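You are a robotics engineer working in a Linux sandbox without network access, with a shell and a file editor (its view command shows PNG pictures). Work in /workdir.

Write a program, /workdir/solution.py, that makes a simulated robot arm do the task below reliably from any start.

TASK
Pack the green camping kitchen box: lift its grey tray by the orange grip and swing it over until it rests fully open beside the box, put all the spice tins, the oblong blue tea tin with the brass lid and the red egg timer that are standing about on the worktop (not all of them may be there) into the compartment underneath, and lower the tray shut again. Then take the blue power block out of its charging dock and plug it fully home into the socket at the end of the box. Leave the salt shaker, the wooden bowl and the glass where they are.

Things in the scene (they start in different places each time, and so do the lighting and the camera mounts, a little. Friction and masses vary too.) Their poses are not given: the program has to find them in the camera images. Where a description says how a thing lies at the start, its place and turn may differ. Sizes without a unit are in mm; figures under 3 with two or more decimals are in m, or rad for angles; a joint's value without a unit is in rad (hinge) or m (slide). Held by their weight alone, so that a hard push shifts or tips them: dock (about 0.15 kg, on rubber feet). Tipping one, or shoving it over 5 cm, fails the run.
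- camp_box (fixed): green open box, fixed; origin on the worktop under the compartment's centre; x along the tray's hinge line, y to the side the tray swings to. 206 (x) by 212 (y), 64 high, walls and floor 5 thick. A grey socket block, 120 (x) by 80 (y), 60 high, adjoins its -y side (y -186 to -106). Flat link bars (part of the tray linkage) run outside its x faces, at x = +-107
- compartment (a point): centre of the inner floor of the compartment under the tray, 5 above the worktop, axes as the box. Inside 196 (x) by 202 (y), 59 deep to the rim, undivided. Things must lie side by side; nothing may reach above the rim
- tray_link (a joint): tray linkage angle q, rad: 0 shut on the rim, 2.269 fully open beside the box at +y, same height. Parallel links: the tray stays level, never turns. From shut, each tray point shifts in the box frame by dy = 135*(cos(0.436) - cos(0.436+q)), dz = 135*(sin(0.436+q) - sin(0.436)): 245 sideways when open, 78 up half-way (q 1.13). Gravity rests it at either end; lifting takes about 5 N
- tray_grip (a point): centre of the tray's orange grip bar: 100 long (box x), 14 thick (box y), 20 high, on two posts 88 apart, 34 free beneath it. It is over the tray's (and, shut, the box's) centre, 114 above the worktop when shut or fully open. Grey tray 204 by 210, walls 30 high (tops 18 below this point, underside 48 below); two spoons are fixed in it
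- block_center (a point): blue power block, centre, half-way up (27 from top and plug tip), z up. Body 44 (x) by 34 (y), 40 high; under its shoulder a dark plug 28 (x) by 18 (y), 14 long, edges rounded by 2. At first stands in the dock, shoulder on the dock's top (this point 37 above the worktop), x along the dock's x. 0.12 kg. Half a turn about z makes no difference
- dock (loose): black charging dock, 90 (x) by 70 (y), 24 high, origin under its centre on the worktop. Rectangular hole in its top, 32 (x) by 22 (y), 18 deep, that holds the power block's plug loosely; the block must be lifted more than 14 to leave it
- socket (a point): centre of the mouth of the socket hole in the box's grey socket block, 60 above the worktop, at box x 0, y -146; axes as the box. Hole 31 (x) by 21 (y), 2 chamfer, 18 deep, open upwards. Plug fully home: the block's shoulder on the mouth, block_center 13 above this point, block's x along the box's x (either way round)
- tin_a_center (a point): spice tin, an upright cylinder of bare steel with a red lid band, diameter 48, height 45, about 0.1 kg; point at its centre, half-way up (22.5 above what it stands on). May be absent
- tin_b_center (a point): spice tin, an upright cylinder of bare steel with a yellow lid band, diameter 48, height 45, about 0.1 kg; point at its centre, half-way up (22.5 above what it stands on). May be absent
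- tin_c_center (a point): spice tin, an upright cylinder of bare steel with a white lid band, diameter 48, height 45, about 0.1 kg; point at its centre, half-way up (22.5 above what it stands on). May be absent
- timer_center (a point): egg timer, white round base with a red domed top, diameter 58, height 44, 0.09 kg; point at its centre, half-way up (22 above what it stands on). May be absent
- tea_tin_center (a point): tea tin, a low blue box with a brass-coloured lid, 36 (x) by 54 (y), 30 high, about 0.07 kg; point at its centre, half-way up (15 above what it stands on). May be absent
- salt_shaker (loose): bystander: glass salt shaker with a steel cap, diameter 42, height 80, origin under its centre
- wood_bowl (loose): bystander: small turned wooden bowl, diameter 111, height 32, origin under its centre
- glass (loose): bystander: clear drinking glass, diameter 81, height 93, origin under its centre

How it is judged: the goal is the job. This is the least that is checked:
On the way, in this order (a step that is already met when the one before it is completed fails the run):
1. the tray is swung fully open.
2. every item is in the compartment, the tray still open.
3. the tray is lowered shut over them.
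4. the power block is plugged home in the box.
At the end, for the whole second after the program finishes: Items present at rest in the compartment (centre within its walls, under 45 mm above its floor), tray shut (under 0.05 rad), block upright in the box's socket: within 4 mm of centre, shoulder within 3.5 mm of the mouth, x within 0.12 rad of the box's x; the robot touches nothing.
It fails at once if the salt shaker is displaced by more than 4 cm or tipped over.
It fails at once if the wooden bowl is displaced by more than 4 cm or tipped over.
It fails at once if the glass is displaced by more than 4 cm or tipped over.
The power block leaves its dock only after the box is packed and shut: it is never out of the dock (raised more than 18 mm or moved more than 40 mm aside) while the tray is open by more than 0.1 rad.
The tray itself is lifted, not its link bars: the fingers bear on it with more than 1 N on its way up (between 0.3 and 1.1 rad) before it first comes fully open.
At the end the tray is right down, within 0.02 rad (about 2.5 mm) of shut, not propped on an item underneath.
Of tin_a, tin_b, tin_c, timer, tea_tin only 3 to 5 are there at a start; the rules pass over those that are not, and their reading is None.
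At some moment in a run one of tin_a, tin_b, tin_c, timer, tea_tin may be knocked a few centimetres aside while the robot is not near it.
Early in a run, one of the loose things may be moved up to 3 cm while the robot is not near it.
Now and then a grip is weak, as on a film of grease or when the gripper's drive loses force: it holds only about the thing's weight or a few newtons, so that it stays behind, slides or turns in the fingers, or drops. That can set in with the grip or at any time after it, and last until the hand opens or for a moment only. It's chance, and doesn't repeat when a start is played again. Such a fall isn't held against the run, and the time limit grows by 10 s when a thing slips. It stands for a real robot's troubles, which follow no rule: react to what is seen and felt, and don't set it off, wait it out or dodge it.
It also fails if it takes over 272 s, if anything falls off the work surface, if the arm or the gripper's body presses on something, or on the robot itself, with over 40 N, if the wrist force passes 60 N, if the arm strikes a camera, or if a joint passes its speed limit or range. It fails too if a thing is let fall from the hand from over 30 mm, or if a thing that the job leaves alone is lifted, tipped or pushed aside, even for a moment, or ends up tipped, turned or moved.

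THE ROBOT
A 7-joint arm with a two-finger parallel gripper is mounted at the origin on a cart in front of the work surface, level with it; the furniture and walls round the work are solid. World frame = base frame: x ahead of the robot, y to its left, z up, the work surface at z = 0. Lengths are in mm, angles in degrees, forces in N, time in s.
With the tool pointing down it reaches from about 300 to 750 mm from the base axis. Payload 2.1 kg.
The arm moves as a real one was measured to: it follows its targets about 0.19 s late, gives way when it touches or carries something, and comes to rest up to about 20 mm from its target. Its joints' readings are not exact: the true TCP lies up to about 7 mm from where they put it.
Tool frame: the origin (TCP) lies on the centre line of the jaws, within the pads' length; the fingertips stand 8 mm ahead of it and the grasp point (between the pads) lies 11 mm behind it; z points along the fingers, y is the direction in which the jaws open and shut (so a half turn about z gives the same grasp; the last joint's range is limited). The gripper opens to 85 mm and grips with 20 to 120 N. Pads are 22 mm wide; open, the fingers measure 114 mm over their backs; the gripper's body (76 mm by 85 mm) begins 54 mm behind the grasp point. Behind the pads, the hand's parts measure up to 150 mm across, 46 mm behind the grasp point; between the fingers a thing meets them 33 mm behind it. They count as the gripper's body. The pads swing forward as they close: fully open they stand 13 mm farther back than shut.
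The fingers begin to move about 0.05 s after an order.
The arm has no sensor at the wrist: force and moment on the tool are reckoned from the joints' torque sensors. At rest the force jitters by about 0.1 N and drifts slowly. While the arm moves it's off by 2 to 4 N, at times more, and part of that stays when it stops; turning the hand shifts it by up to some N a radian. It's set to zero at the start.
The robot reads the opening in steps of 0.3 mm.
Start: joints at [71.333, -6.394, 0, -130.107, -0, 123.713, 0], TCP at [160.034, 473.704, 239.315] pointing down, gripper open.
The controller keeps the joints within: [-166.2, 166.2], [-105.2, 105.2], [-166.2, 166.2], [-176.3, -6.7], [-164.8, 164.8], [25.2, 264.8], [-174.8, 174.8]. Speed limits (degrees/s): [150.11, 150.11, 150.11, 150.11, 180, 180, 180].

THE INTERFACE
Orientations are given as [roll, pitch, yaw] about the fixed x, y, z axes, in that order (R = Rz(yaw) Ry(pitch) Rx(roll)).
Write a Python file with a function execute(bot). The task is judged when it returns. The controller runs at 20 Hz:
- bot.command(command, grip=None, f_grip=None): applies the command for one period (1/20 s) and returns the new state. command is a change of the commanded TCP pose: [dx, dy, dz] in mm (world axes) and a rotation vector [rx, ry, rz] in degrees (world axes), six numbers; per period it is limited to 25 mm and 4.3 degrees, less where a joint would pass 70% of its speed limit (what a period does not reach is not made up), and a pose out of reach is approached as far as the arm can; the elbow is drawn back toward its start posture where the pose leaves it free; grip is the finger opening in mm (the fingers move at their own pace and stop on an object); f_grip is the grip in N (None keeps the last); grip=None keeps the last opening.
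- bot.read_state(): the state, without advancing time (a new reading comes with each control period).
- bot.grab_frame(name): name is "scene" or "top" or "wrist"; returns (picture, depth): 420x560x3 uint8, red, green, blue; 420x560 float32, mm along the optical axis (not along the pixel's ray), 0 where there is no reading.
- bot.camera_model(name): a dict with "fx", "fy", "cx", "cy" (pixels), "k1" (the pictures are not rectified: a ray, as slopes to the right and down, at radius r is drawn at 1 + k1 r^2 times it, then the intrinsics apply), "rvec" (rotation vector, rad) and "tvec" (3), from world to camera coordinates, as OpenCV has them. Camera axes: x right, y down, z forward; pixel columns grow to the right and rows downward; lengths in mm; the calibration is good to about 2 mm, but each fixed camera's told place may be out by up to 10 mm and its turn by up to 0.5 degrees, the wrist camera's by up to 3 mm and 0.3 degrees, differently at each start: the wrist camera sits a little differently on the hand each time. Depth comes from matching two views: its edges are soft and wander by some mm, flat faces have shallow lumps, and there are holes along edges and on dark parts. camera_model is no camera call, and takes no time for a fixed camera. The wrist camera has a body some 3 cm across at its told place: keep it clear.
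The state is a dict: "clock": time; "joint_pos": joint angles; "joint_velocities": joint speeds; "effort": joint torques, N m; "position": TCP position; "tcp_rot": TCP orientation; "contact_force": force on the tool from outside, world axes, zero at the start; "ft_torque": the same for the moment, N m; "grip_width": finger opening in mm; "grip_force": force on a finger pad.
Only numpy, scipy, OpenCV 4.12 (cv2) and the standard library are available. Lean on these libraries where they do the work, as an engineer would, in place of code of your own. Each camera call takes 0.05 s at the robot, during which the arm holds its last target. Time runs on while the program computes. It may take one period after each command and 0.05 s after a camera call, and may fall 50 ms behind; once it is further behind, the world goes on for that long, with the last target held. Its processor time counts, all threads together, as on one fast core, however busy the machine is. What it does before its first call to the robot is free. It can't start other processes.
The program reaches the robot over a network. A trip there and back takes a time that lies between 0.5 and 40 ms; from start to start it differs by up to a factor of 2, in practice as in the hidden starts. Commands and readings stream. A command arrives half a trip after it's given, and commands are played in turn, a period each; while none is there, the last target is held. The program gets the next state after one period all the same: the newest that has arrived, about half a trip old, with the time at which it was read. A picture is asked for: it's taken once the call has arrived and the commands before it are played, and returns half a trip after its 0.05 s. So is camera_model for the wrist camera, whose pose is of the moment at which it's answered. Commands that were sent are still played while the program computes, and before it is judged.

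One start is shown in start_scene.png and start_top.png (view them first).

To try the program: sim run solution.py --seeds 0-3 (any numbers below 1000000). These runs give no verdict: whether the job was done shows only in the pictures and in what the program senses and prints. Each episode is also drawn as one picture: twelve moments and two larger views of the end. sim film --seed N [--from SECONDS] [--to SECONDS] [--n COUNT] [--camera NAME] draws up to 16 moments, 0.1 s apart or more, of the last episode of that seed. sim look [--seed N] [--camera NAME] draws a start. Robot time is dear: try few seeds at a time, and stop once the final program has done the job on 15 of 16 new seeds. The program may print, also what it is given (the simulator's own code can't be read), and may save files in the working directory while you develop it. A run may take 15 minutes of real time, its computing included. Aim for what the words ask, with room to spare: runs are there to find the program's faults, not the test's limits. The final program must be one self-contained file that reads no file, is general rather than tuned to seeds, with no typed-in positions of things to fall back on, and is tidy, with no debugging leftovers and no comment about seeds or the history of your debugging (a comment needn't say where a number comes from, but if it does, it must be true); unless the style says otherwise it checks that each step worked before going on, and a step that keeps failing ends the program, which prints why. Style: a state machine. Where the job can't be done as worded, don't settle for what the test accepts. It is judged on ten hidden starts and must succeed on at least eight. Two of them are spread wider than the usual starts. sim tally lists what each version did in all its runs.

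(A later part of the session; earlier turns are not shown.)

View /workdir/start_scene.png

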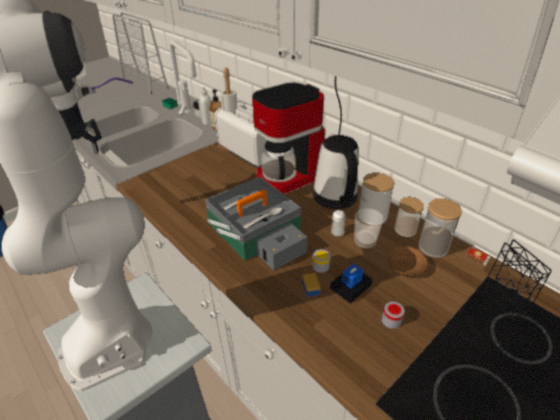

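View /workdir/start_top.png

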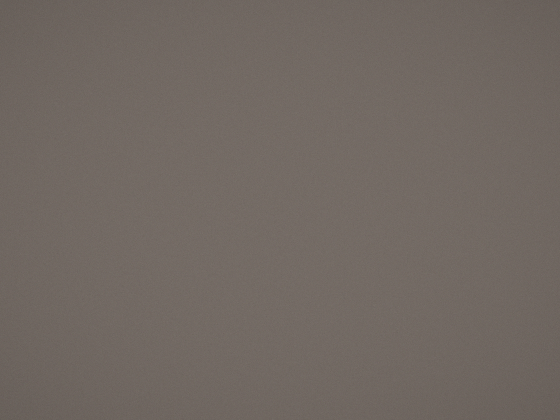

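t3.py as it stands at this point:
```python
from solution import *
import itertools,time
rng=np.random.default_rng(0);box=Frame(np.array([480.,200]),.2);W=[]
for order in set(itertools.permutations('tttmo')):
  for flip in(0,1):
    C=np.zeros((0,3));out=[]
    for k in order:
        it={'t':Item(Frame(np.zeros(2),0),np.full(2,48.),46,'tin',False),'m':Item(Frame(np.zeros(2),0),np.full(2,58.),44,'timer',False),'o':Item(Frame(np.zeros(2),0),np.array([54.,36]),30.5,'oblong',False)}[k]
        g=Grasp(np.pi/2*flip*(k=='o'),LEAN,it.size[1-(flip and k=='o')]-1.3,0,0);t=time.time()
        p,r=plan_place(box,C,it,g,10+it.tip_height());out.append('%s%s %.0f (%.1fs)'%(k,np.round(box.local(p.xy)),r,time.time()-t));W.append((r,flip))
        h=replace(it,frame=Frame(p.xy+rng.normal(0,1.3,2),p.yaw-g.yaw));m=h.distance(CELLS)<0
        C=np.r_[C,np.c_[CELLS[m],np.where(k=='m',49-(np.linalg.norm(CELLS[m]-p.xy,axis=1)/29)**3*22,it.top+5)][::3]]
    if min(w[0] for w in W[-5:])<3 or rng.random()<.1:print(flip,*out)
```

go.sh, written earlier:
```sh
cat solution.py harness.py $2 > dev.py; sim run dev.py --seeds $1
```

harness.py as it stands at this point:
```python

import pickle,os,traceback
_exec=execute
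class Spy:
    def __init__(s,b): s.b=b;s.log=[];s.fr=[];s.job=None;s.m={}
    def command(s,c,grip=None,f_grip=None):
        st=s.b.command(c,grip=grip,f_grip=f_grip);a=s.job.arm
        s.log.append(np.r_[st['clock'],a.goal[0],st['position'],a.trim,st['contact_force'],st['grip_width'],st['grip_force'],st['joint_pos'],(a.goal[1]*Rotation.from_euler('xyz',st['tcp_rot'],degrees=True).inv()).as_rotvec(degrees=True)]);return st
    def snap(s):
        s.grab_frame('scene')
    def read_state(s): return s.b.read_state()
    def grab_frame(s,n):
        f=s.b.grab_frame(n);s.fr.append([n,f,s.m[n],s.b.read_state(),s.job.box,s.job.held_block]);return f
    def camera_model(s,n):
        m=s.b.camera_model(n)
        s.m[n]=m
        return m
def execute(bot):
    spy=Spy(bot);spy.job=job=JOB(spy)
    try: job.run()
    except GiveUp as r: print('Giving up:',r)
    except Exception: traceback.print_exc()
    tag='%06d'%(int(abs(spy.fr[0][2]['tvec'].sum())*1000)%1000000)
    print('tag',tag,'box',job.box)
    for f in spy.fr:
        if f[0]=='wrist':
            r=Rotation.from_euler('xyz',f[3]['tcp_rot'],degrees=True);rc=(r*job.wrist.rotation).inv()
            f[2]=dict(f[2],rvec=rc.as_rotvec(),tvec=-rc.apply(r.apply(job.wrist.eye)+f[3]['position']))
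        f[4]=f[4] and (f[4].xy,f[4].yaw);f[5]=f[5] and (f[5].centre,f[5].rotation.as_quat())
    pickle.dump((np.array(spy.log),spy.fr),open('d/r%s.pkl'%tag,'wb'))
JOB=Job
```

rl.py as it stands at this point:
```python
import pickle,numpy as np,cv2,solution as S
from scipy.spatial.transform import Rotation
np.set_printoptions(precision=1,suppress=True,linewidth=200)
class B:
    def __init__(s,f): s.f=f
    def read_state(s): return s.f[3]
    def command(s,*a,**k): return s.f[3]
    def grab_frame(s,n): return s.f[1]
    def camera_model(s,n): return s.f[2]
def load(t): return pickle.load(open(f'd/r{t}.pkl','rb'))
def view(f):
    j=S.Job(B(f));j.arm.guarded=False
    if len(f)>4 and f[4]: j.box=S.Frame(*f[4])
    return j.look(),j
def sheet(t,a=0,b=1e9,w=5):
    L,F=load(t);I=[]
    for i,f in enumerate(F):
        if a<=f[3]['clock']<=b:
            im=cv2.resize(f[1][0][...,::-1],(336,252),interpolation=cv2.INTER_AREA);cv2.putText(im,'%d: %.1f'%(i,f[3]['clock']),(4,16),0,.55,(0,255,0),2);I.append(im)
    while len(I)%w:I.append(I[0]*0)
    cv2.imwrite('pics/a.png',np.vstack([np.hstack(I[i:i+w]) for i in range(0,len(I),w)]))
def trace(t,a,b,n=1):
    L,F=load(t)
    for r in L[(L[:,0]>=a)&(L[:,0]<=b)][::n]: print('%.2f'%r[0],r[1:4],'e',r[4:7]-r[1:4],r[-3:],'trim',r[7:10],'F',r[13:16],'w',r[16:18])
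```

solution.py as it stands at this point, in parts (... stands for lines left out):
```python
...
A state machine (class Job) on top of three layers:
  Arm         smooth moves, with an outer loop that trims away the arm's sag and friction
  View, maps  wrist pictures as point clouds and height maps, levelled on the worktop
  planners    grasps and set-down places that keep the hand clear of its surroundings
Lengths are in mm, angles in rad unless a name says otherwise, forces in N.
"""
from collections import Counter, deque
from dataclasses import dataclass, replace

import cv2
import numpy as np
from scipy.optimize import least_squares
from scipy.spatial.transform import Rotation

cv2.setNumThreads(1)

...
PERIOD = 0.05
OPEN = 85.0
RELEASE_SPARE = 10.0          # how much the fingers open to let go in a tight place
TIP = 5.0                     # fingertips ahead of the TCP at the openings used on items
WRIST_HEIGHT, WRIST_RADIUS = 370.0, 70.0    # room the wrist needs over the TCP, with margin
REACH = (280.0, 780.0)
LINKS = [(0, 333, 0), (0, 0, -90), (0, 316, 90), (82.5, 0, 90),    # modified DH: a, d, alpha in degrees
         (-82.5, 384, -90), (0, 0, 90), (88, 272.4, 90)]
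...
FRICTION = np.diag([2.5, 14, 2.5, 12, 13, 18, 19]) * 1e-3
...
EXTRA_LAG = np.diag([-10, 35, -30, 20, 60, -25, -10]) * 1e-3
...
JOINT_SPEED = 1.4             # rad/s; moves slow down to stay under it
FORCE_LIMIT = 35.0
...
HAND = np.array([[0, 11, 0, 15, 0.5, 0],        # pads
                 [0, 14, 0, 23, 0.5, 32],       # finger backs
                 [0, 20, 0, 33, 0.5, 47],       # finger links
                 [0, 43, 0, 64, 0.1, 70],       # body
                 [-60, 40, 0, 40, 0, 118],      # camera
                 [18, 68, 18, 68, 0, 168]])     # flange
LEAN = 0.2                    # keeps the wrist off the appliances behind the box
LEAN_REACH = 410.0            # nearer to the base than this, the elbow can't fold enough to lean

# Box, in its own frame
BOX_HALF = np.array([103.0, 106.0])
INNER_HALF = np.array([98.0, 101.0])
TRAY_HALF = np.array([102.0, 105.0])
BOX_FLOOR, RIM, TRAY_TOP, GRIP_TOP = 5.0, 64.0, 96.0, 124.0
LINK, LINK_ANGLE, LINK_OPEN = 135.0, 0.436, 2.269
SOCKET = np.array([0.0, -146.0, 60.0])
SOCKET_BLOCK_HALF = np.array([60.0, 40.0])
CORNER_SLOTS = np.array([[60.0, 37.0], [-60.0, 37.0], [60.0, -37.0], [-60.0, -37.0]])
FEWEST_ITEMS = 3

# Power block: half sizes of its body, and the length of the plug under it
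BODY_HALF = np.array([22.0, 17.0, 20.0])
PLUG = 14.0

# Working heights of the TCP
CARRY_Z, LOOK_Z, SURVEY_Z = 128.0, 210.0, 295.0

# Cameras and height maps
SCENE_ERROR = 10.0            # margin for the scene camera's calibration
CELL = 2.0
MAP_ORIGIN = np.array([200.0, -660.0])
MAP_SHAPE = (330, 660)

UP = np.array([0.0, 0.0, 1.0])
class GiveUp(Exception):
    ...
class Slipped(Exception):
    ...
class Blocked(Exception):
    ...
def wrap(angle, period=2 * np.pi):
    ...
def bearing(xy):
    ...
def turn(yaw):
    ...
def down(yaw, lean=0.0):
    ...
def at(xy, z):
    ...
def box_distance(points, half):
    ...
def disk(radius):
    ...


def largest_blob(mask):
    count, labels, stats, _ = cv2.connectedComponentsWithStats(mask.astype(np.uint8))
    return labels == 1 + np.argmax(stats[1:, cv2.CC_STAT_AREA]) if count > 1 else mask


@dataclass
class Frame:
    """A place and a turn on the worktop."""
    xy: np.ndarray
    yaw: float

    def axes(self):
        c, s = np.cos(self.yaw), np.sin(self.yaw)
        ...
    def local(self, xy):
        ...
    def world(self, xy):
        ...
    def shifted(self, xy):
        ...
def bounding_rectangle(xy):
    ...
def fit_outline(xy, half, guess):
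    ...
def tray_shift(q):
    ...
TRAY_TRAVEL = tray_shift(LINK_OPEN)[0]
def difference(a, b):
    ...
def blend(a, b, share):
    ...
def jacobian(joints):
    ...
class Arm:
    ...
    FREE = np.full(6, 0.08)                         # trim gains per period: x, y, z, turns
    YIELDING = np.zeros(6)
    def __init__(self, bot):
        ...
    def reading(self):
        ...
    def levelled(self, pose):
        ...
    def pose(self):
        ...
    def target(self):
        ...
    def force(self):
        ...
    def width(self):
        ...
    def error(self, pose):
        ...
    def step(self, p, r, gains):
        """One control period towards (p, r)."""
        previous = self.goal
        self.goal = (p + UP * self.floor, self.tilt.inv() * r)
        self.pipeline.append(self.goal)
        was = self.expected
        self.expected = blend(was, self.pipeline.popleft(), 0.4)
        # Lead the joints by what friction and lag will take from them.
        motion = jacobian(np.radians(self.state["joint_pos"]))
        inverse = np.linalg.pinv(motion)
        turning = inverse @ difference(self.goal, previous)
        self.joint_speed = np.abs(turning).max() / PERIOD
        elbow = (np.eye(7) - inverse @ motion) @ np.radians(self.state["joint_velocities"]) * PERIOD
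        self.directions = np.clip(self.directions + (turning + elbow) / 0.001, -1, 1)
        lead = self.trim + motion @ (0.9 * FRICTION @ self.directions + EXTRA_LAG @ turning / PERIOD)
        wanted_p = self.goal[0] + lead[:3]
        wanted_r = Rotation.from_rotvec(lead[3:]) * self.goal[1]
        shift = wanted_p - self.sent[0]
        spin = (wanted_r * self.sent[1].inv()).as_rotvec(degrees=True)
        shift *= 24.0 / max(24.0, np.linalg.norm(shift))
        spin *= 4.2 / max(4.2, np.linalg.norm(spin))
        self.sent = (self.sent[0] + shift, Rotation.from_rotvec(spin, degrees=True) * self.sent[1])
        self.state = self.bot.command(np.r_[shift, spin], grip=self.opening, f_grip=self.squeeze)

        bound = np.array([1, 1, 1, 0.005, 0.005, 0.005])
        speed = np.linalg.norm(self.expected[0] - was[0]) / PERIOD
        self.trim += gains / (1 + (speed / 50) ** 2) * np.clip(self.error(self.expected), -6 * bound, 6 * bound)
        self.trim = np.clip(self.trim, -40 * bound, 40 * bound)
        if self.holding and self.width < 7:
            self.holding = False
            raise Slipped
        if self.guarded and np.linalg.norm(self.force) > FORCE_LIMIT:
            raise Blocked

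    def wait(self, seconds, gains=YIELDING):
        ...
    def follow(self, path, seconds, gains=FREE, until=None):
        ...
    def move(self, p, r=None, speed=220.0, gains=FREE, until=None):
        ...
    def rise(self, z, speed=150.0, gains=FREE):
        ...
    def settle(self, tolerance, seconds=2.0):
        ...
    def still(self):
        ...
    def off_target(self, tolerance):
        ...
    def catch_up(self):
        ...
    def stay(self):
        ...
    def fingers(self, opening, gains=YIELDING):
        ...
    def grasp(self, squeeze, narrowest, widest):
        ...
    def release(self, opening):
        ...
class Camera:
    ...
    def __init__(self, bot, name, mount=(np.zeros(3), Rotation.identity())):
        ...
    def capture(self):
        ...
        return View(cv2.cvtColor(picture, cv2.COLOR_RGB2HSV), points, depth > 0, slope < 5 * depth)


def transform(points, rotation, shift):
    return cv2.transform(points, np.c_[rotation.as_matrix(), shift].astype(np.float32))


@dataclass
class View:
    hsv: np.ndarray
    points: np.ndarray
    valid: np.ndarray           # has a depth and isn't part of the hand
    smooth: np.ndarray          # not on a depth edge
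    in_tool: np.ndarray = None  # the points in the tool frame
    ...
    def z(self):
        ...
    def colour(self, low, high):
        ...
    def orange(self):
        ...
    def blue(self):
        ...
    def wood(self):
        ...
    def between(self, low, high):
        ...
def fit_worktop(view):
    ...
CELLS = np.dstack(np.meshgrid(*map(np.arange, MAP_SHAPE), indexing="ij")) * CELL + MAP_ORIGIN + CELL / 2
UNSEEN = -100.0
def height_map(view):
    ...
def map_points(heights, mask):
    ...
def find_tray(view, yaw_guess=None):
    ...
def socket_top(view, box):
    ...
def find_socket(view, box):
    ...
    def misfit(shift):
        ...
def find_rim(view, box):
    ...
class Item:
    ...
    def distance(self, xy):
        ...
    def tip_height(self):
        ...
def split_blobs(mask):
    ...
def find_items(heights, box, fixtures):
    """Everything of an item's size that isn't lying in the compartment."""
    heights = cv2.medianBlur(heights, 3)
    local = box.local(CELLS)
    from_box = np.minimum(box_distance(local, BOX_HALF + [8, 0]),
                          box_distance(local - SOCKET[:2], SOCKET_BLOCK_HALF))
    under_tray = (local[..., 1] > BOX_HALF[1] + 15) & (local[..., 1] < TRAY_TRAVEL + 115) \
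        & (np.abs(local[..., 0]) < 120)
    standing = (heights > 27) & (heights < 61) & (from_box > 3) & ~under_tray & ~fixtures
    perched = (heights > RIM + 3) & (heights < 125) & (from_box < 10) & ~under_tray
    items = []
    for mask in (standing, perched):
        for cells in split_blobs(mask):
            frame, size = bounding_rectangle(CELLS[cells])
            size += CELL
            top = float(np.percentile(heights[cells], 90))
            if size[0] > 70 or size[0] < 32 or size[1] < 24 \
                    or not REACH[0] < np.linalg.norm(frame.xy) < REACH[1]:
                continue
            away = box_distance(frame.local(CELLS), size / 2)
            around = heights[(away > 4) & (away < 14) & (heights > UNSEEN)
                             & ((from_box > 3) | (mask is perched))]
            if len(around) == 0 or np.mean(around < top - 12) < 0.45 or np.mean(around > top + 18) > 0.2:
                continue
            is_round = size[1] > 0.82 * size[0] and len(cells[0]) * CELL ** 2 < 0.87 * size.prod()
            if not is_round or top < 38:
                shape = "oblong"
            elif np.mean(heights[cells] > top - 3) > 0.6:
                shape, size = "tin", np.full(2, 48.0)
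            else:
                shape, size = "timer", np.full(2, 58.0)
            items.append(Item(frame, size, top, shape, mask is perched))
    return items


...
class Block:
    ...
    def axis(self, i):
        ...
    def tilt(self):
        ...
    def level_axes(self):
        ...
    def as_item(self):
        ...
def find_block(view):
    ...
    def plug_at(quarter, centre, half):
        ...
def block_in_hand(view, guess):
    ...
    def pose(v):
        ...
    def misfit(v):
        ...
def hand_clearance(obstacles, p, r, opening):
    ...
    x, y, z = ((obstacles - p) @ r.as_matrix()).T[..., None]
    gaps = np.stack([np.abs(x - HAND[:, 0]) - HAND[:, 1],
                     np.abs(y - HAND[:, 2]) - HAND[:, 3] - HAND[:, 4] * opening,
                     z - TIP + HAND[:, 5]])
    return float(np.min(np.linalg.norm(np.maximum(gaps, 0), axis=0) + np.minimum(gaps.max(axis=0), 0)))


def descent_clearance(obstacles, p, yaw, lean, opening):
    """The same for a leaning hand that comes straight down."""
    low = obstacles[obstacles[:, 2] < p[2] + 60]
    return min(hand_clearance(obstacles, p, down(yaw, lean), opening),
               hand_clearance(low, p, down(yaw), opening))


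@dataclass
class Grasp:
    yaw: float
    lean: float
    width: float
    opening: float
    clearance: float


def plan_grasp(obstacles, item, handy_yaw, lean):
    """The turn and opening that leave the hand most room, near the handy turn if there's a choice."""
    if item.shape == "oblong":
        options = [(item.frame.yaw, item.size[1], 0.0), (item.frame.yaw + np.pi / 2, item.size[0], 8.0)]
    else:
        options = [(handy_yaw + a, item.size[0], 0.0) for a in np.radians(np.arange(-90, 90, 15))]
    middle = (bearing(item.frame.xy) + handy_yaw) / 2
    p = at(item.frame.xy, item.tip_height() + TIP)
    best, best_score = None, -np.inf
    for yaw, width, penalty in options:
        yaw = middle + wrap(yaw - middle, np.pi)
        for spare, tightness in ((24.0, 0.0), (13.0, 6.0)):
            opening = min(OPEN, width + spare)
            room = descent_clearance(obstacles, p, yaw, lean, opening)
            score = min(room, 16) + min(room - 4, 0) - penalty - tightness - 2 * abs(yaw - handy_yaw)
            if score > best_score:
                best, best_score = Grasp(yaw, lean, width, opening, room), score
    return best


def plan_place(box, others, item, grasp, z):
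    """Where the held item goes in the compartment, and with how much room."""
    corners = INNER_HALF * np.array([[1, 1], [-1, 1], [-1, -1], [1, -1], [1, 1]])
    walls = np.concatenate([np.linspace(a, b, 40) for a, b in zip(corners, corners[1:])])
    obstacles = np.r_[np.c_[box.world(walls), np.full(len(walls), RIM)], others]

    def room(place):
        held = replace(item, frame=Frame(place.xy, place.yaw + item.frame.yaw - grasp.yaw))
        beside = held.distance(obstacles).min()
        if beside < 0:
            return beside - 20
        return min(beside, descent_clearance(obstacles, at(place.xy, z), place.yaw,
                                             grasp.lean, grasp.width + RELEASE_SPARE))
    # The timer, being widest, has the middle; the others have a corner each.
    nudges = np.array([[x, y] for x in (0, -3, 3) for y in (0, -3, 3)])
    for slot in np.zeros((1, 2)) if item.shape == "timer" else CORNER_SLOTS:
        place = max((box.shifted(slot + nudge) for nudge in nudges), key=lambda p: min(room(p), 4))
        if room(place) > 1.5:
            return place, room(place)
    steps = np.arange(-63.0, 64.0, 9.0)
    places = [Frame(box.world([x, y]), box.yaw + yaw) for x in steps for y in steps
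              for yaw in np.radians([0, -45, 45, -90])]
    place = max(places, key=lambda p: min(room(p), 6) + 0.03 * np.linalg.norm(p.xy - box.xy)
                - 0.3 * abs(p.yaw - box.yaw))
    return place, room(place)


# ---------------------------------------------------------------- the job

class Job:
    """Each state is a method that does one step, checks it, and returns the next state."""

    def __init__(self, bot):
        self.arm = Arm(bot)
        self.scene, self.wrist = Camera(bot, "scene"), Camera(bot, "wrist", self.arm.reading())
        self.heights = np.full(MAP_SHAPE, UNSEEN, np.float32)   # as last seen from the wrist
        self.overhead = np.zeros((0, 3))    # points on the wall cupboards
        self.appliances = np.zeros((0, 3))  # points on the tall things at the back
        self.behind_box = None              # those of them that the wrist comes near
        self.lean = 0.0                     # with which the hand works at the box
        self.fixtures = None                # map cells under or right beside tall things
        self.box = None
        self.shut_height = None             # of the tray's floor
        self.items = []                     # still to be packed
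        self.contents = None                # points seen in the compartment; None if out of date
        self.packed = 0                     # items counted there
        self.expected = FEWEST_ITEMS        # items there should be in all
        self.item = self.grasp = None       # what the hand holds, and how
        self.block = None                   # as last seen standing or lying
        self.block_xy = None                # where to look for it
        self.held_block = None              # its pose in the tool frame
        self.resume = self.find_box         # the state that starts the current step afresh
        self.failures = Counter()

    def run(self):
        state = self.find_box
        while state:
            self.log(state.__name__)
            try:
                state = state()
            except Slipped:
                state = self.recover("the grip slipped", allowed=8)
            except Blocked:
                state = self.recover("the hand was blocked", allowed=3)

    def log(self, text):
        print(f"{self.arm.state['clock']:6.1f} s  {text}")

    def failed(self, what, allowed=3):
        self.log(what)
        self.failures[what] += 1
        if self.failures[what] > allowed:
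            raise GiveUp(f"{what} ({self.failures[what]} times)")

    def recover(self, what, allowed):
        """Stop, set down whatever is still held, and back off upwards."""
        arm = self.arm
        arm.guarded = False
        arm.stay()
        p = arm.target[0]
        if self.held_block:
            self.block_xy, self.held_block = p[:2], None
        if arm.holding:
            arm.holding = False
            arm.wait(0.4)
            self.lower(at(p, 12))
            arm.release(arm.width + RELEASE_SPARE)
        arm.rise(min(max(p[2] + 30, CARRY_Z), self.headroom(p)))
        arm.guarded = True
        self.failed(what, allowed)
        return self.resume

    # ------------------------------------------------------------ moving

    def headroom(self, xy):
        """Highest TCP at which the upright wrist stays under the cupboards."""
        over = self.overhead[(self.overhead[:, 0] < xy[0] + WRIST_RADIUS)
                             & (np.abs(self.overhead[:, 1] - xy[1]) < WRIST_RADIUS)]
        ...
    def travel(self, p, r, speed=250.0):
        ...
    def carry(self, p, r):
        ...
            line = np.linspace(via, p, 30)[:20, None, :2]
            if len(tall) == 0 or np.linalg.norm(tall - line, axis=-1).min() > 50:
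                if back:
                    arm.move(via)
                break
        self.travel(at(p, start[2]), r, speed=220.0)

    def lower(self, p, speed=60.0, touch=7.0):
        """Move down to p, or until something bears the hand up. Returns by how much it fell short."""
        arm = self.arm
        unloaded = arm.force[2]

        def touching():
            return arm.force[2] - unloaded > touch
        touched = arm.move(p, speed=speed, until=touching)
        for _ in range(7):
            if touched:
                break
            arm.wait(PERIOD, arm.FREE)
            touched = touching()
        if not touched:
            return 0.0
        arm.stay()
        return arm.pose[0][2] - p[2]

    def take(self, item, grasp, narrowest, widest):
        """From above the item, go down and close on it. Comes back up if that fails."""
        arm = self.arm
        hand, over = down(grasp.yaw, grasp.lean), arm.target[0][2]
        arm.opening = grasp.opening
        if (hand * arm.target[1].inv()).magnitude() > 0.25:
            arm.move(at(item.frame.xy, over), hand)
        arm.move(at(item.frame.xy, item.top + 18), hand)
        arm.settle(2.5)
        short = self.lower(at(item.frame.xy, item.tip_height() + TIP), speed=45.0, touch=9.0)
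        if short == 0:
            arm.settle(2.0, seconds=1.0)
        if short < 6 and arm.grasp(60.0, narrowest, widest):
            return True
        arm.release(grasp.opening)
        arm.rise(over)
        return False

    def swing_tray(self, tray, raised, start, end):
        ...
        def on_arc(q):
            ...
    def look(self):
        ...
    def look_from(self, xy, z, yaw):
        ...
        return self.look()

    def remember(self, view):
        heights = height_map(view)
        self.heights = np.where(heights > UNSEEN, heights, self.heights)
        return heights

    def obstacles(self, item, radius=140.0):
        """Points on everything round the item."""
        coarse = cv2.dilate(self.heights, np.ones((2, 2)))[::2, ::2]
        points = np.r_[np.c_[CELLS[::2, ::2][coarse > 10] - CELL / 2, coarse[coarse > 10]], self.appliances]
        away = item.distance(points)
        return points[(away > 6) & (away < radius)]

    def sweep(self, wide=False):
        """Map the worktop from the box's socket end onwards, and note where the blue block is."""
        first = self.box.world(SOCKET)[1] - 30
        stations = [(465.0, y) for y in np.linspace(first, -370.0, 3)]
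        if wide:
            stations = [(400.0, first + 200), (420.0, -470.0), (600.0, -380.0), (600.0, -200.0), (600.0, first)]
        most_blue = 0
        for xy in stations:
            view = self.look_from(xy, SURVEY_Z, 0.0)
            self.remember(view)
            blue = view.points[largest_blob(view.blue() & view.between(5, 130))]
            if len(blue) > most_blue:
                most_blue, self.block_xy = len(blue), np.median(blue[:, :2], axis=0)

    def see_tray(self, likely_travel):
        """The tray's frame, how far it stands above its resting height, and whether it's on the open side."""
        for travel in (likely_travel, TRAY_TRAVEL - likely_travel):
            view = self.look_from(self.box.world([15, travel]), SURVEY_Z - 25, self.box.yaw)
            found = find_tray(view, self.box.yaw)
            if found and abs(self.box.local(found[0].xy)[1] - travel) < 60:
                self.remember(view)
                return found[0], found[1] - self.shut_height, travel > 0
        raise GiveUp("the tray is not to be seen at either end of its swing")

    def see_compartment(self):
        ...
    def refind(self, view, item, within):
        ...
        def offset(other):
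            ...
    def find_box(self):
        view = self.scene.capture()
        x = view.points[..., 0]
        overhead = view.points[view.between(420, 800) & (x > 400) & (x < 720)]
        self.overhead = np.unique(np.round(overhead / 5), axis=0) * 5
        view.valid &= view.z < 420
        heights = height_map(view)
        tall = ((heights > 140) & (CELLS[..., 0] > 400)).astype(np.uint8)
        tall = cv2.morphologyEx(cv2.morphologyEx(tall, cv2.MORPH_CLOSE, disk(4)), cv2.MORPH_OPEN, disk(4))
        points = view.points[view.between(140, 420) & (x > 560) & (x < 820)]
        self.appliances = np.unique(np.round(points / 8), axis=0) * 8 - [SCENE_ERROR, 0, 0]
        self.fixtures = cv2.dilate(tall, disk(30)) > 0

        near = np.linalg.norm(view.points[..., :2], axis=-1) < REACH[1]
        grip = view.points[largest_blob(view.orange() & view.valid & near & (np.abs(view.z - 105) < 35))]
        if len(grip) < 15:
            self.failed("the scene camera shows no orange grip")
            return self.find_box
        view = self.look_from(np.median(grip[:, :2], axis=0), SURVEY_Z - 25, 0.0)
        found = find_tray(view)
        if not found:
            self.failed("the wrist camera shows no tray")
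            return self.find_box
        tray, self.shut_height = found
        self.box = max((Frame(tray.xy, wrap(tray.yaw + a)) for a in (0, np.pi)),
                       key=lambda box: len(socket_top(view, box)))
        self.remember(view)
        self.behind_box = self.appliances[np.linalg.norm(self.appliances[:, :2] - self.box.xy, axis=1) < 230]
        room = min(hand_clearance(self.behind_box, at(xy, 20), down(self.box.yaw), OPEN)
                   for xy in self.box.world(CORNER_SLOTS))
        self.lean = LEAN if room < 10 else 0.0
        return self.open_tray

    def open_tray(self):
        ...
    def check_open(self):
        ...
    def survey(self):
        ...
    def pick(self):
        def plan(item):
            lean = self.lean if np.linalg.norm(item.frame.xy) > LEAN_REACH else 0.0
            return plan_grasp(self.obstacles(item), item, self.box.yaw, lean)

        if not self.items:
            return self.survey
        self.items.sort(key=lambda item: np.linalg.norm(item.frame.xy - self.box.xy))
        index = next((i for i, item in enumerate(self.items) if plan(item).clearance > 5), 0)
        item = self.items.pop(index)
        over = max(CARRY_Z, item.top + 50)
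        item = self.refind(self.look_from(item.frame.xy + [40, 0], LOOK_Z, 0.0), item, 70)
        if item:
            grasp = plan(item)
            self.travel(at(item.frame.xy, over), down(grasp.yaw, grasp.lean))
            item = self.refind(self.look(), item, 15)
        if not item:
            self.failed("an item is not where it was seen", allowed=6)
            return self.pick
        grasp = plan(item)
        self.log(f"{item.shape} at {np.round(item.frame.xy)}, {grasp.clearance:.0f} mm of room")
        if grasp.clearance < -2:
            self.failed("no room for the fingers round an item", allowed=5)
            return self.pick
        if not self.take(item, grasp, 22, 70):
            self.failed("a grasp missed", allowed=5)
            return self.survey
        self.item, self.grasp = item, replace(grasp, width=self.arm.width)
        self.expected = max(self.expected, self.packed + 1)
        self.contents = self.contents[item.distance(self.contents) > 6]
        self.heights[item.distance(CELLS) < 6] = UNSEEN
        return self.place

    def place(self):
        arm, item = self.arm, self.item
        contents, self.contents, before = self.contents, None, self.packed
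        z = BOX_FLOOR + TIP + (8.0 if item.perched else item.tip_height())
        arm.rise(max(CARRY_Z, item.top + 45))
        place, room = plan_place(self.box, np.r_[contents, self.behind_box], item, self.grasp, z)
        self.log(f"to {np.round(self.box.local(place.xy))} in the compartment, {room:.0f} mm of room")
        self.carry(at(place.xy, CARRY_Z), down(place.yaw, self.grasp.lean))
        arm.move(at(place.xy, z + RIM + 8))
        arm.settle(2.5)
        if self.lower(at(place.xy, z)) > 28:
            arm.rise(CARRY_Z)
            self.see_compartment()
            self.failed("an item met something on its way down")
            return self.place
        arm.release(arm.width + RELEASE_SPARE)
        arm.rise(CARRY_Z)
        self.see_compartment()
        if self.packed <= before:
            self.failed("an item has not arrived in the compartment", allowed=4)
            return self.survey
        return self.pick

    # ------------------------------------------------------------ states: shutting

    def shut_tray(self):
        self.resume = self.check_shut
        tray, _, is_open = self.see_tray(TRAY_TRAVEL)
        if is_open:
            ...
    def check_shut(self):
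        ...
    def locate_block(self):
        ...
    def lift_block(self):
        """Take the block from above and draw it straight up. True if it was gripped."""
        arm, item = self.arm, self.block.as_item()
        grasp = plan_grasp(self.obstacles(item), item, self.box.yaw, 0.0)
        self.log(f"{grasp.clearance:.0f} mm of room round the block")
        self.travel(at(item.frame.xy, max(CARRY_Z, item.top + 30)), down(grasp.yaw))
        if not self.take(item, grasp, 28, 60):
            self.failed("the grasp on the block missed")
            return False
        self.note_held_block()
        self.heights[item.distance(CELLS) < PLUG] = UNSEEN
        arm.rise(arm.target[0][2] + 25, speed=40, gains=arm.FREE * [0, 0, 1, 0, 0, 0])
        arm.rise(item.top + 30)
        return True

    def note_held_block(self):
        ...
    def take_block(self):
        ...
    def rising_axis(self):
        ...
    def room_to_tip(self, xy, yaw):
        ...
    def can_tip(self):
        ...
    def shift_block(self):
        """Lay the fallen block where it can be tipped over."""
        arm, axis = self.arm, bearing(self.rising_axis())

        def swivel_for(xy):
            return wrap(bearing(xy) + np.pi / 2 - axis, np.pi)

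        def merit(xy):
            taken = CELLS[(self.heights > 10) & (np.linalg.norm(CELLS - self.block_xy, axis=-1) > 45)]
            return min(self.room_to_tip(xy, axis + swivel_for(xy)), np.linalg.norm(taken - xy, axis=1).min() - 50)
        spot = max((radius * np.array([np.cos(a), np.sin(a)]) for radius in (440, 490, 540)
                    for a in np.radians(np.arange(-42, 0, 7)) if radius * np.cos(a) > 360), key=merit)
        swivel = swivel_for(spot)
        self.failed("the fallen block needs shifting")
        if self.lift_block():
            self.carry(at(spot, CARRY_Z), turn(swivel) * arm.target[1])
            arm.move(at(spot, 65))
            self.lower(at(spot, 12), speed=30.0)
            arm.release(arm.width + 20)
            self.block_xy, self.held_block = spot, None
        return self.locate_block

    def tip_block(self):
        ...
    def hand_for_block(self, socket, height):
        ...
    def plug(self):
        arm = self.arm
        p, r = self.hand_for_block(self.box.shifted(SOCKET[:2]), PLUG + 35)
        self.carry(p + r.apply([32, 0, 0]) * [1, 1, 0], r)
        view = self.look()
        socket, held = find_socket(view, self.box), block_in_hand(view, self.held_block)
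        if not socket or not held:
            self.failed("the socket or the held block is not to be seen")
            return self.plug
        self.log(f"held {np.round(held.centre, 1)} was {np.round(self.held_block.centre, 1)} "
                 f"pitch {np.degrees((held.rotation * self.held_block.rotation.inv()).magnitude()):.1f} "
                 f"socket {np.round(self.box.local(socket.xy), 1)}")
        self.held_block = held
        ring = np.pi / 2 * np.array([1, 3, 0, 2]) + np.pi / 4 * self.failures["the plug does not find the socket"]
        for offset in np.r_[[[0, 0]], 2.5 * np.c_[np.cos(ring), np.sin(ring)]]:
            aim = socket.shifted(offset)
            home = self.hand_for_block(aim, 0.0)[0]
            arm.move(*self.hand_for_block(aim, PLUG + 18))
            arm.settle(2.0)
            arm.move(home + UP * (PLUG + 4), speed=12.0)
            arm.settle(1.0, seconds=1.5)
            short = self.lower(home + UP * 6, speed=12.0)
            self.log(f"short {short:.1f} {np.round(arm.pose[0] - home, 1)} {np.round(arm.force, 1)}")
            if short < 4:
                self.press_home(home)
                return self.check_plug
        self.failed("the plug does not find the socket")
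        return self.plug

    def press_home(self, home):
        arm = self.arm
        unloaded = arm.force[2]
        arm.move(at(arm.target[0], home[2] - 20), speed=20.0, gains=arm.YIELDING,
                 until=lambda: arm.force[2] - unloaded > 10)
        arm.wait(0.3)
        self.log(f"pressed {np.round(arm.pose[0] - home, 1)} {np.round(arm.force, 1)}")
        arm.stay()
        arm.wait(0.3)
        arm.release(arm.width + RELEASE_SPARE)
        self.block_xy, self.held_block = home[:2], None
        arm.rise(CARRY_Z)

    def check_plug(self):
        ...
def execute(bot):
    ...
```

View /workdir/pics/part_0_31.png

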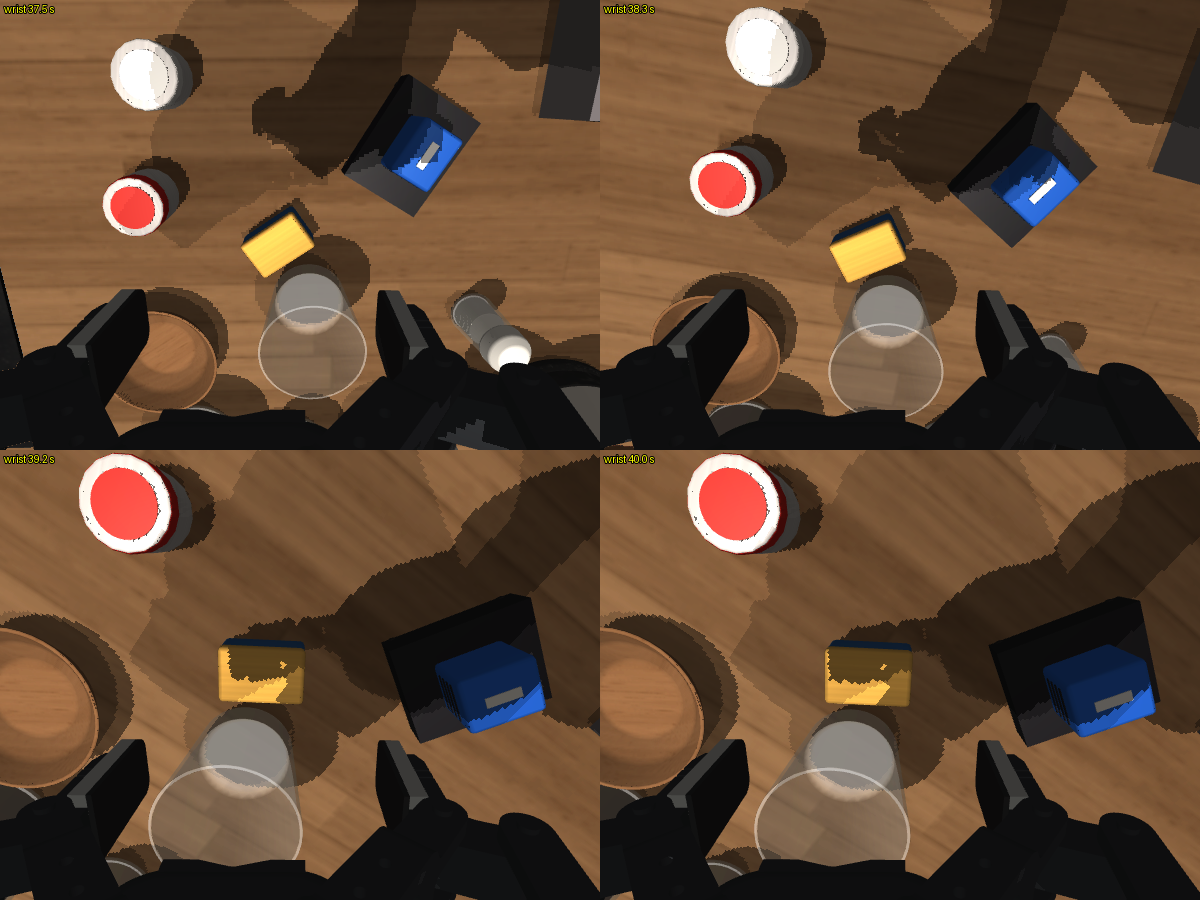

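```bash
cd /workdir; python3 - <<'E'
s=open('solution.py').read()
def R(a,b):
    global s
    assert s.count(a)==1,a
    s=s.replace(a,b)
def B(a,b,new):
    global s
    i=s.index(a);j=s.index(b,i);s=s[:i]+new+s[j:]
B("def descent_clearance","@dataclass\nclass Grasp",'''def descent_clearance(obstacles, p, yaw, lean, opening):
    """The same for a hand that comes straight down, leaning or not."""
    hand = down(yaw, lean)
    return min(hand_clearance(obstacles[obstacles[:, 2] > p[2] + lift - 40], p + UP * lift, hand, opening)
               for lift in ((0, 25, 50, 75) if lean else (0,)))


def can_lean(xy, yaw, lean):
    """False if the lean brings the wrist nearer to the base than the elbow can fold."""
    return lean == 0 or np.linalg.norm((at(xy, 0) - down(yaw, lean).apply([0, 0, LINKS[-1][1]]))[:2]) > 355


''')
R("LEAN_REACH = 410.0            # nearer to the base than this, the elbow can't fold enough to lean\n","SLANTS = (0.45, -0.45)        # leans that get at an item beside something tall\n")
R("    yaw: float\n    lean: float\n","    z: float\n    yaw: float\n    lean: float\n")
B("def plan_grasp","def plan_place",'''def plan_grasp(obstacles, item, handy_yaw, leans):
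    """The grasp that leaves the hand most room, near the handy turn if there's a choice."""
    if item.shape == "oblong":
        turns = [(item.frame.yaw, item.size[1], 0.0), (item.frame.yaw + np.pi / 2, item.size[0], 8.0)]
    else:
        turns = [(handy_yaw + a, item.size[0], 0.0) for a in np.radians(np.arange(-90, 90, 15))]
    middle = (bearing(item.frame.xy) + handy_yaw) / 2
    best, best_score = None, -np.inf
    for (yaw, width, penalty), lean in product(turns, leans):
        yaw = middle + wrap(yaw - middle, np.pi)
        lean = lean if can_lean(item.frame.xy, yaw, lean) else 0.0
        z = item.tip_height() + TIP + (3.0 if abs(lean) > LEAN else 0.0)
        for spare, tightness in ((24.0, 0.0), (13.0, 6.0)):
            opening = min(OPEN, width + spare)
            room = descent_clearance(obstacles, at(item.frame.xy, z), yaw, lean, opening)
            score = min(room, 16) + min(room - 4, 0) - penalty - tightness - 2 * abs(yaw - handy_yaw)
            if score > best_score:
                best, best_score = Grasp(z, yaw, lean, width, opening, room), score
    return best


''')
R("import dataclass, replace\n","import dataclass, replace\nfrom itertools import product\n")
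R("""            lean = self.lean if np.linalg.norm(item.frame.xy) > LEAN_REACH else 0.0
            return plan_grasp(self.obstacles(item), item, self.box.yaw, lean)
""","""            obstacles = self.obstacles(item)
            grasp = plan_grasp(obstacles, item, self.box.yaw, [self.lean])
            if grasp.clearance < 7:
                slanted = plan_grasp(obstacles, item, self.box.yaw, SLANTS)
                if slanted.clearance > grasp.clearance + 3:
                    return slanted
            return grasp
""")
R("self.box.yaw, 0.0)\n        self.log(f\"{grasp","self.box.yaw, [0.0])\n        self.log(f\"{grasp")
R("self.lower(at(item.frame.xy, item.tip_height() + TIP), speed=45.0, touch=9.0)","self.lower(at(item.frame.xy, grasp.z), touch=9.0)")
R("def lower(self, p, speed=60.0,","def lower(self, p, speed=38.0,")
R("""        self.heights[item.distance(CELLS) < 6] = UNSEEN
        return self.place

    def place(self):
        arm, item = self.arm, self.item
        contents, self.contents, before = self.contents, None, self.packed
        z = BOX_FLOOR + TIP + (8.0 if item.perched else item.tip_height())
        arm.rise(max(CARRY_Z, item.top + 45))
""","""        self.heights[item.distance(CELLS) < 6] = UNSEEN
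        return self.set_aside if grasp.lean in SLANTS else self.place

    def set_aside(self):
        \"\"\"Stand an item that was taken at a slant in the open, where it can be taken upright.\"\"\"
        arm, grasp = self.arm, self.grasp
        z = TIP + 8.0 if self.item.perched else grasp.z

        def merit(xy):
            there = replace(self.item, frame=Frame(xy, self.item.frame.yaw))
            obstacles = self.obstacles(there, margin=-np.inf)
            room = descent_clearance(obstacles, at(xy, z), grasp.yaw, grasp.lean, OPEN)
            return can_lean(xy, grasp.yaw, grasp.lean), min(room, there.distance(obstacles).min(initial=99) - 20)
        arm.rise(max(CARRY_Z, self.item.top + 45), speed=60.0)
        spot = max(SPOTS, key=merit)
        self.carry(at(spot, CARRY_Z), arm.target[1])
        arm.move(at(spot, z + 50))
        self.lower(at(spot, z))
        arm.release(grasp.opening)
        self.items.append(replace(self.item, frame=Frame(spot, self.item.frame.yaw)))
        self.failed("an item had to be set aside", allowed=4)
        return self.pick

    def place(self):
        arm, item = self.arm, self.item
        arm.rise(max(CARRY_Z, item.top + 45))
        retrying = self.contents is None
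        if retrying:
            self.see_compartment()
        contents, self.contents, before = self.contents, None, self.packed
        z = BOX_FLOOR + (TIP + 8.0 if item.perched else self.grasp.z)
""")
R("""        if self.lower(at(place.xy, z)) > 28:
            arm.rise(CARRY_Z)
            self.see_compartment()
""","""        if self.lower(at(place.xy, z)) > (28 if retrying or item.perched else 18):
""")
R("def obstacles(self, item, radius=140.0):","def obstacles(self, item, radius=170.0, margin=6.0):")
R("(away > 6) & (away < radius)","(away > margin) & (away < radius)")
R("""        spot = max((radius * np.array([np.cos(a), np.sin(a)]) for radius in (440, 490, 540)
                    for a in np.radians(np.arange(-42, 0, 7)) if radius * np.cos(a) > 360), key=merit)
""","        spot = max(SPOTS, key=merit)\n")
R("# Cameras and height","""# Places in easy reach from which one is chosen when a thing has to be put down on the way
SPOTS = [radius * np.array([np.cos(a), np.sin(a)]) for radius in (440, 490, 540, 590)
         for a in np.radians(np.arange(-49, 0, 7)) if 360 < radius * np.cos(a) < 540]

# Cameras and height""")
R("CARRY_Z, LOOK_Z, SURVEY_Z = 128.0, 210.0, 295.0","CARRY_Z, LOOK_Z, TRAY_LOOK_Z, SURVEY_Z = 128.0, 210.0, 270.0, 330.0")
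s=s.replace("SURVEY_Z - 25","TRAY_LOOK_Z")
R("(465.0, y)","(450.0, y)")
R("np.mean(around > top + 18) > 0.2","np.mean(around > top + 18) > 0.35")
R("""        if self.guarded and np.linalg.norm(self.force) > FORCE_LIMIT:
""","""        if self.guarded and min(load, np.linalg.norm(self.force)) > FORCE_LIMIT:
""")
R("        self.state = self.bot.command(","        load = np.linalg.norm(self.force)\n        self.state = self.bot.command(")
R('self.recover("the grip slipped", allowed=8)','self.recover(state, "the grip slipped", allowed=8)')
R('self.recover("the hand was blocked", allowed=3)','self.recover(state, "the hand was blocked", allowed=3)')
B("    def recover(self","    # ------------------------------------------------------------ moving",'''    def recover(self, state, what, allowed):
        """Stop and back off upwards. Returns the state to go on with."""
        arm = self.arm
        arm.guarded = False
        arm.stay()
        p = arm.target[0]
        keep_hold = arm.holding and state in (self.place, self.plug)
        if self.held_block and not keep_hold:
            self.block_xy, self.held_block = p[:2], None
        if arm.holding:
            arm.holding = False
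            arm.wait(0.4)
            if not keep_hold:
                self.lower(at(p, 12))
                arm.release(arm.width + RELEASE_SPARE)
        arm.rise(min(max(p[2] + 30, CARRY_Z), self.headroom(p)))
        arm.guarded, arm.holding = True, keep_hold
        self.failed(what, allowed)
        return state if keep_hold else self.resume

''')
B('        self.log(f"held {','        self.held_block = held',"")
B('            self.log(f"short {','            if short < 4',"")
R("""            short = self.lower(home + UP * 6, speed=12.0)
            if short < 4:
""","""            if self.lower(home + UP * 6, speed=12.0) < 4:
""")
R("                return self.check_plug\n","                return self.check_plug\n            self.log(\"the plug has landed beside the hole\")\n")
B('        self.log(f"pressed','        arm.stay()',"")
open('solution.py','w').write(s)
h=open('harness.py').read()
h=h.replace("    pickle.dump((np.array(spy.log),spy.fr),open('d/r%s.pkl'%tag,'wb'))","""    for i,f in enumerate(spy.fr):
        f[1]=(f[1][0],(f[1][1]*16).clip(0,65535).astype(np.uint16))
    pickle.dump((np.array(spy.log),spy.fr[:40]),open('d/r%s.pkl'%tag,'wb'))""")
open('harness.py','w').write(h)
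r=open('rl.py').read()
r=r.replace("def load(t): return pickle.load(open(f'd/r{t}.pkl','rb'))","""def load(t):
    L,F=pickle.load(open(f'd/r{t}.pkl','rb'))
    for f in F:
        if f[1][1].dtype==np.uint16: f[1]=(f[1][0],f[1][1].astype(np.float32)/16)
    return L,F""")
open('rl.py','w').write(r)
E
sed -i 's/g=Grasp(/g=Grasp(0,/' t3.py; python3 t3.py | head -8
cat > show.sh <<'E'
grep -vE ' s  (pick|place|find_box|open_tray|check_open|shut_tray|check_shut|take_block|plug|check_plug|locate_block|survey)$' $1
E
time sh go.sh 31,36,37,38 > o36.txt; sh show.sh o36.txt
```

```text
1 t[60. 37.] 4 (0.0s) o[-60.  34.] 3 (0.0s) m[0. 0.] 16 (0.0s) t[ 60. -37.] 4 (0.0s) t[-63. -40.] 3 (0.0s)
0 o[60. 37.] 9 (0.0s) t[-60.  37.] 4 (0.0s) t[ 60. -37.] 4 (0.0s) m[0. 0.] 10 (0.0s) t[-60. -37.] 4 (0.0s)
1 o[57. 34.] 3 (0.0s) t[-60.  37.] 4 (0.0s) t[ 63. -40.] 4 (0.0s) m[0. 0.] 9 (0.0s) t[-60. -37.] 4 (0.0s)
1 t[60. 37.] 4 (0.0s) o[-60.  34.] 3 (0.0s) t[ 60. -37.] 4 (0.0s) m[0. 0.] 14 (0.0s) t[-63. -40.] 4 (0.0s)
1 m[0. 0.] 32 (0.0s) t[60. 37.] 4 (0.0s) o[-60.  34.] 3 (0.0s) t[ 60. -37.] 4 (0.0s) t[-63. -40.] 3 (0.0s)
1 o[57. 34.] 3 (0.0s) m[0. 0.] 14 (0.0s) t[-60.  37.] 4 (0.0s) t[ 63. -40.] 4 (0.0s) t[-60. -37.] 4 (0.0s)
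1 t[60. 37.] 4 (0.0s) t[-60.  37.] 4 (0.0s) o[-27. -63.] 7 (0.3s) m[3. 3.] 2 (0.0s) t[ 60. -37.] 4 (0.0s)
1 m[0. 0.] 32 (0.0s) o[57. 34.] 3 (0.0s) t[-60.  37.] 4 (0.0s) t[ 63. -40.] 3 (0.0s) t[-60. -37.] 4 (0.0s)
seed 31: ran (143.72 s, 0.3 s of it while the program computed)
  peaks (forces smoothed over 0.04 s; joint_speed as a share of its limit): {'wrist_N': 17.85, 'joint_speed': 0.6}
  printed:
      20.9 s  0 packed, to pack: ['tin', 'tin', 'tin', 'oblong']
      23.8 s  tin at [ 386. -269.], 31 mm of room
      28.0 s  to [60. 37.] in the compartment, 8 mm of room
      41.1 s  oblong at [ 584. -257.], 11 mm of room
      45.0 s  set_aside
      51.1 s  an item had to be set aside
      55.1 s  tin at [ 451. -345.], 46 mm of room
      59.9 s  to [-60.  37.] in the compartment, 8 mm of room
      72.8 s  tin at [ 546. -367.], 53 mm of room
      77.5 s  to [ 60. -37.] in the compartment, 7 mm of room
      91.0 s  oblong at [ 392. -440.], inf mm of room
      97.0 s  to [-60. -40.] in the compartment, 6 mm of room
     110.9 s  4 packed, to pack: []
     126.1 s  tray -0.0 mm above shut
     128.1 s  block at [ 508. -146.   44.], tilted 1 degrees
     128.1 s  14 mm of room round the block
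     142.4 s  block 1.8 mm off centre, 0.0 mm proud, tilted 0.01
     142.4 s  done
    tag 829877 box Frame(xy=array([432.09450369, 156.4111584 ]), yaw=np.float64(-0.010295936405070025))
seed 36: ran (148.88 s, 0.42 s of it while the program computed)
  peaks (forces smoothed over 0.04 s; joint_speed as a share of its limit): {'wrist_N': 15.72, 'joint_speed': 0.48}
  printed:
      21.1 s  0 packed, to pack: ['tin', 'tin', 'tin', 'timer', 'oblong']
      24.3 s  tin at [ 416. -179.], 48 mm of room
      28.6 s  to [60. 37.] in the compartment, 8 mm of room
      40.2 s  tin at [ 326. -289.], 45 mm of room
      44.8 s  to [-60.  37.] in the compartment, 8 mm of room
      57.1 s  tin at [ 404. -351.], 16 mm of room
      62.1 s  to [ 60. -37.] in the compartment, 7 mm of room
      75.1 s  oblong at [ 552. -372.], 9 mm of room
      79.9 s  to [-36.  63.] in the compartment, 7 mm of room
      95.0 s  timer at [ 521. -452.], 65 mm of room
     100.6 s  to [0. 0.] in the compartment, 10 mm of room
     114.7 s  5 packed, to pack: []
     130.1 s  tray 0.0 mm above shut
     132.2 s  block at [ 537. -230.   44.], tilted 1 degrees
     132.2 s  14 mm of room round the block
     147.5 s  block 2.3 mm off centre, -0.8 mm proud, tilted 0.00
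     147.5 s  done
    tag 827801 box Frame(xy=array([433.85550547, 125.45071017]), yaw=np.float64(-0.024726597123320645))
seed 37: ran (148.57 s, 0.27 s of it while the program computed)
  peaks (forces smoothed over 0.04 s; joint_speed as a share of its limit): {'wrist_N': 14.23, 'joint_speed': 0.41}
  printed:
      21.5 s  0 packed, to pack: ['tin', 'tin', 'tin', 'timer', 'oblong']
      24.5 s  tin at [ 464. -267.], 26 mm of room
      29.0 s  to [60. 37.] in the compartment, 8 mm of room
      40.8 s  tin at [ 323. -278.], 101 mm of room
      45.5 s  to [-60.  37.] in the compartment, 8 mm of room
      59.7 s  oblong at [ 562. -391.], 24 mm of room
      65.1 s  to [ 60. -40.] in the compartment, 6 mm of room
      78.1 s  timer at [ 465. -433.], 38 mm of room
      83.8 s  to [0. 0.] in the compartment, 16 mm of room
      97.3 s  tin at [ 380. -462.], inf mm of room
     102.5 s  to [-60. -40.] in the compartment, 6 mm of room
     115.6 s  5 packed, to pack: []
     130.9 s  tray -0.0 mm above shut
     132.9 s  block at [ 552. -205.   44.], tilted 1 degrees
     132.9 s  12 mm of room round the block
     147.2 s  block 2.9 mm off centre, -0.0 mm proud, tilted 0.00
     147.2 s  done
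    tag 841290 box Frame(xy=array([475.1746507 ,  74.60941176]), yaw=np.float64(0.041607179052259316))
seed 38: ran (146.34 s, 0.5 s of it while the program computed)
  peaks (forces smoothed over 0.04 s; joint_speed as a share of its limit): {'wrist_N': 15.66, 'joint_speed': 0.47}
  printed:
      21.1 s  0 packed, to pack: ['tin', 'tin', 'timer', 'tin', 'oblong']
      23.8 s  tin at [ 396. -225.], 21 mm of room
      28.0 s  to [60. 37.] in the compartment, 8 mm of room
      39.5 s  tin at [ 338. -293.], 62 mm of room
      43.7 s  to [-60.  37.] in the compartment, 8 mm of room
      55.6 s  timer at [ 439. -332.], 30 mm of room
      60.3 s  to [0. 0.] in the compartment, 14 mm of room
      73.3 s  oblong at [ 569. -357.], 10 mm of room
      79.2 s  to [-27. -63.] in the compartment, 7 mm of room
      93.8 s  tin at [ 532. -422.], 83 mm of room
      99.2 s  to [ 60. -37.] in the compartment, 8 mm of room
     112.1 s  5 packed, to pack: []
     126.8 s  tray -0.0 mm above shut
     128.8 s  block at [ 529. -237.   44.], tilted 0 degrees
     128.8 s  14 mm of room round the block
     145.0 s  block 2.6 mm off centre, -0.1 mm proud, tilted 0.00
     145.0 s  done
    tag 838954 box Frame(xy=array([425.44482987,  72.97493294]), yaw=np.float64(0.023181352637677337))
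seed 31 drawn, picture: /workdir/pics/film_26_31.png
seed 36 drawn, picture: /workdir/pics/film_26_36.png
seed 37 drawn, picture: /workdir/pics/film_26_37.png
seed 38 drawn, picture: /workdir/pics/film_26_38.png
4 run

real	4m49.785s
user	0m0.061s
sys	0m0.013s
```

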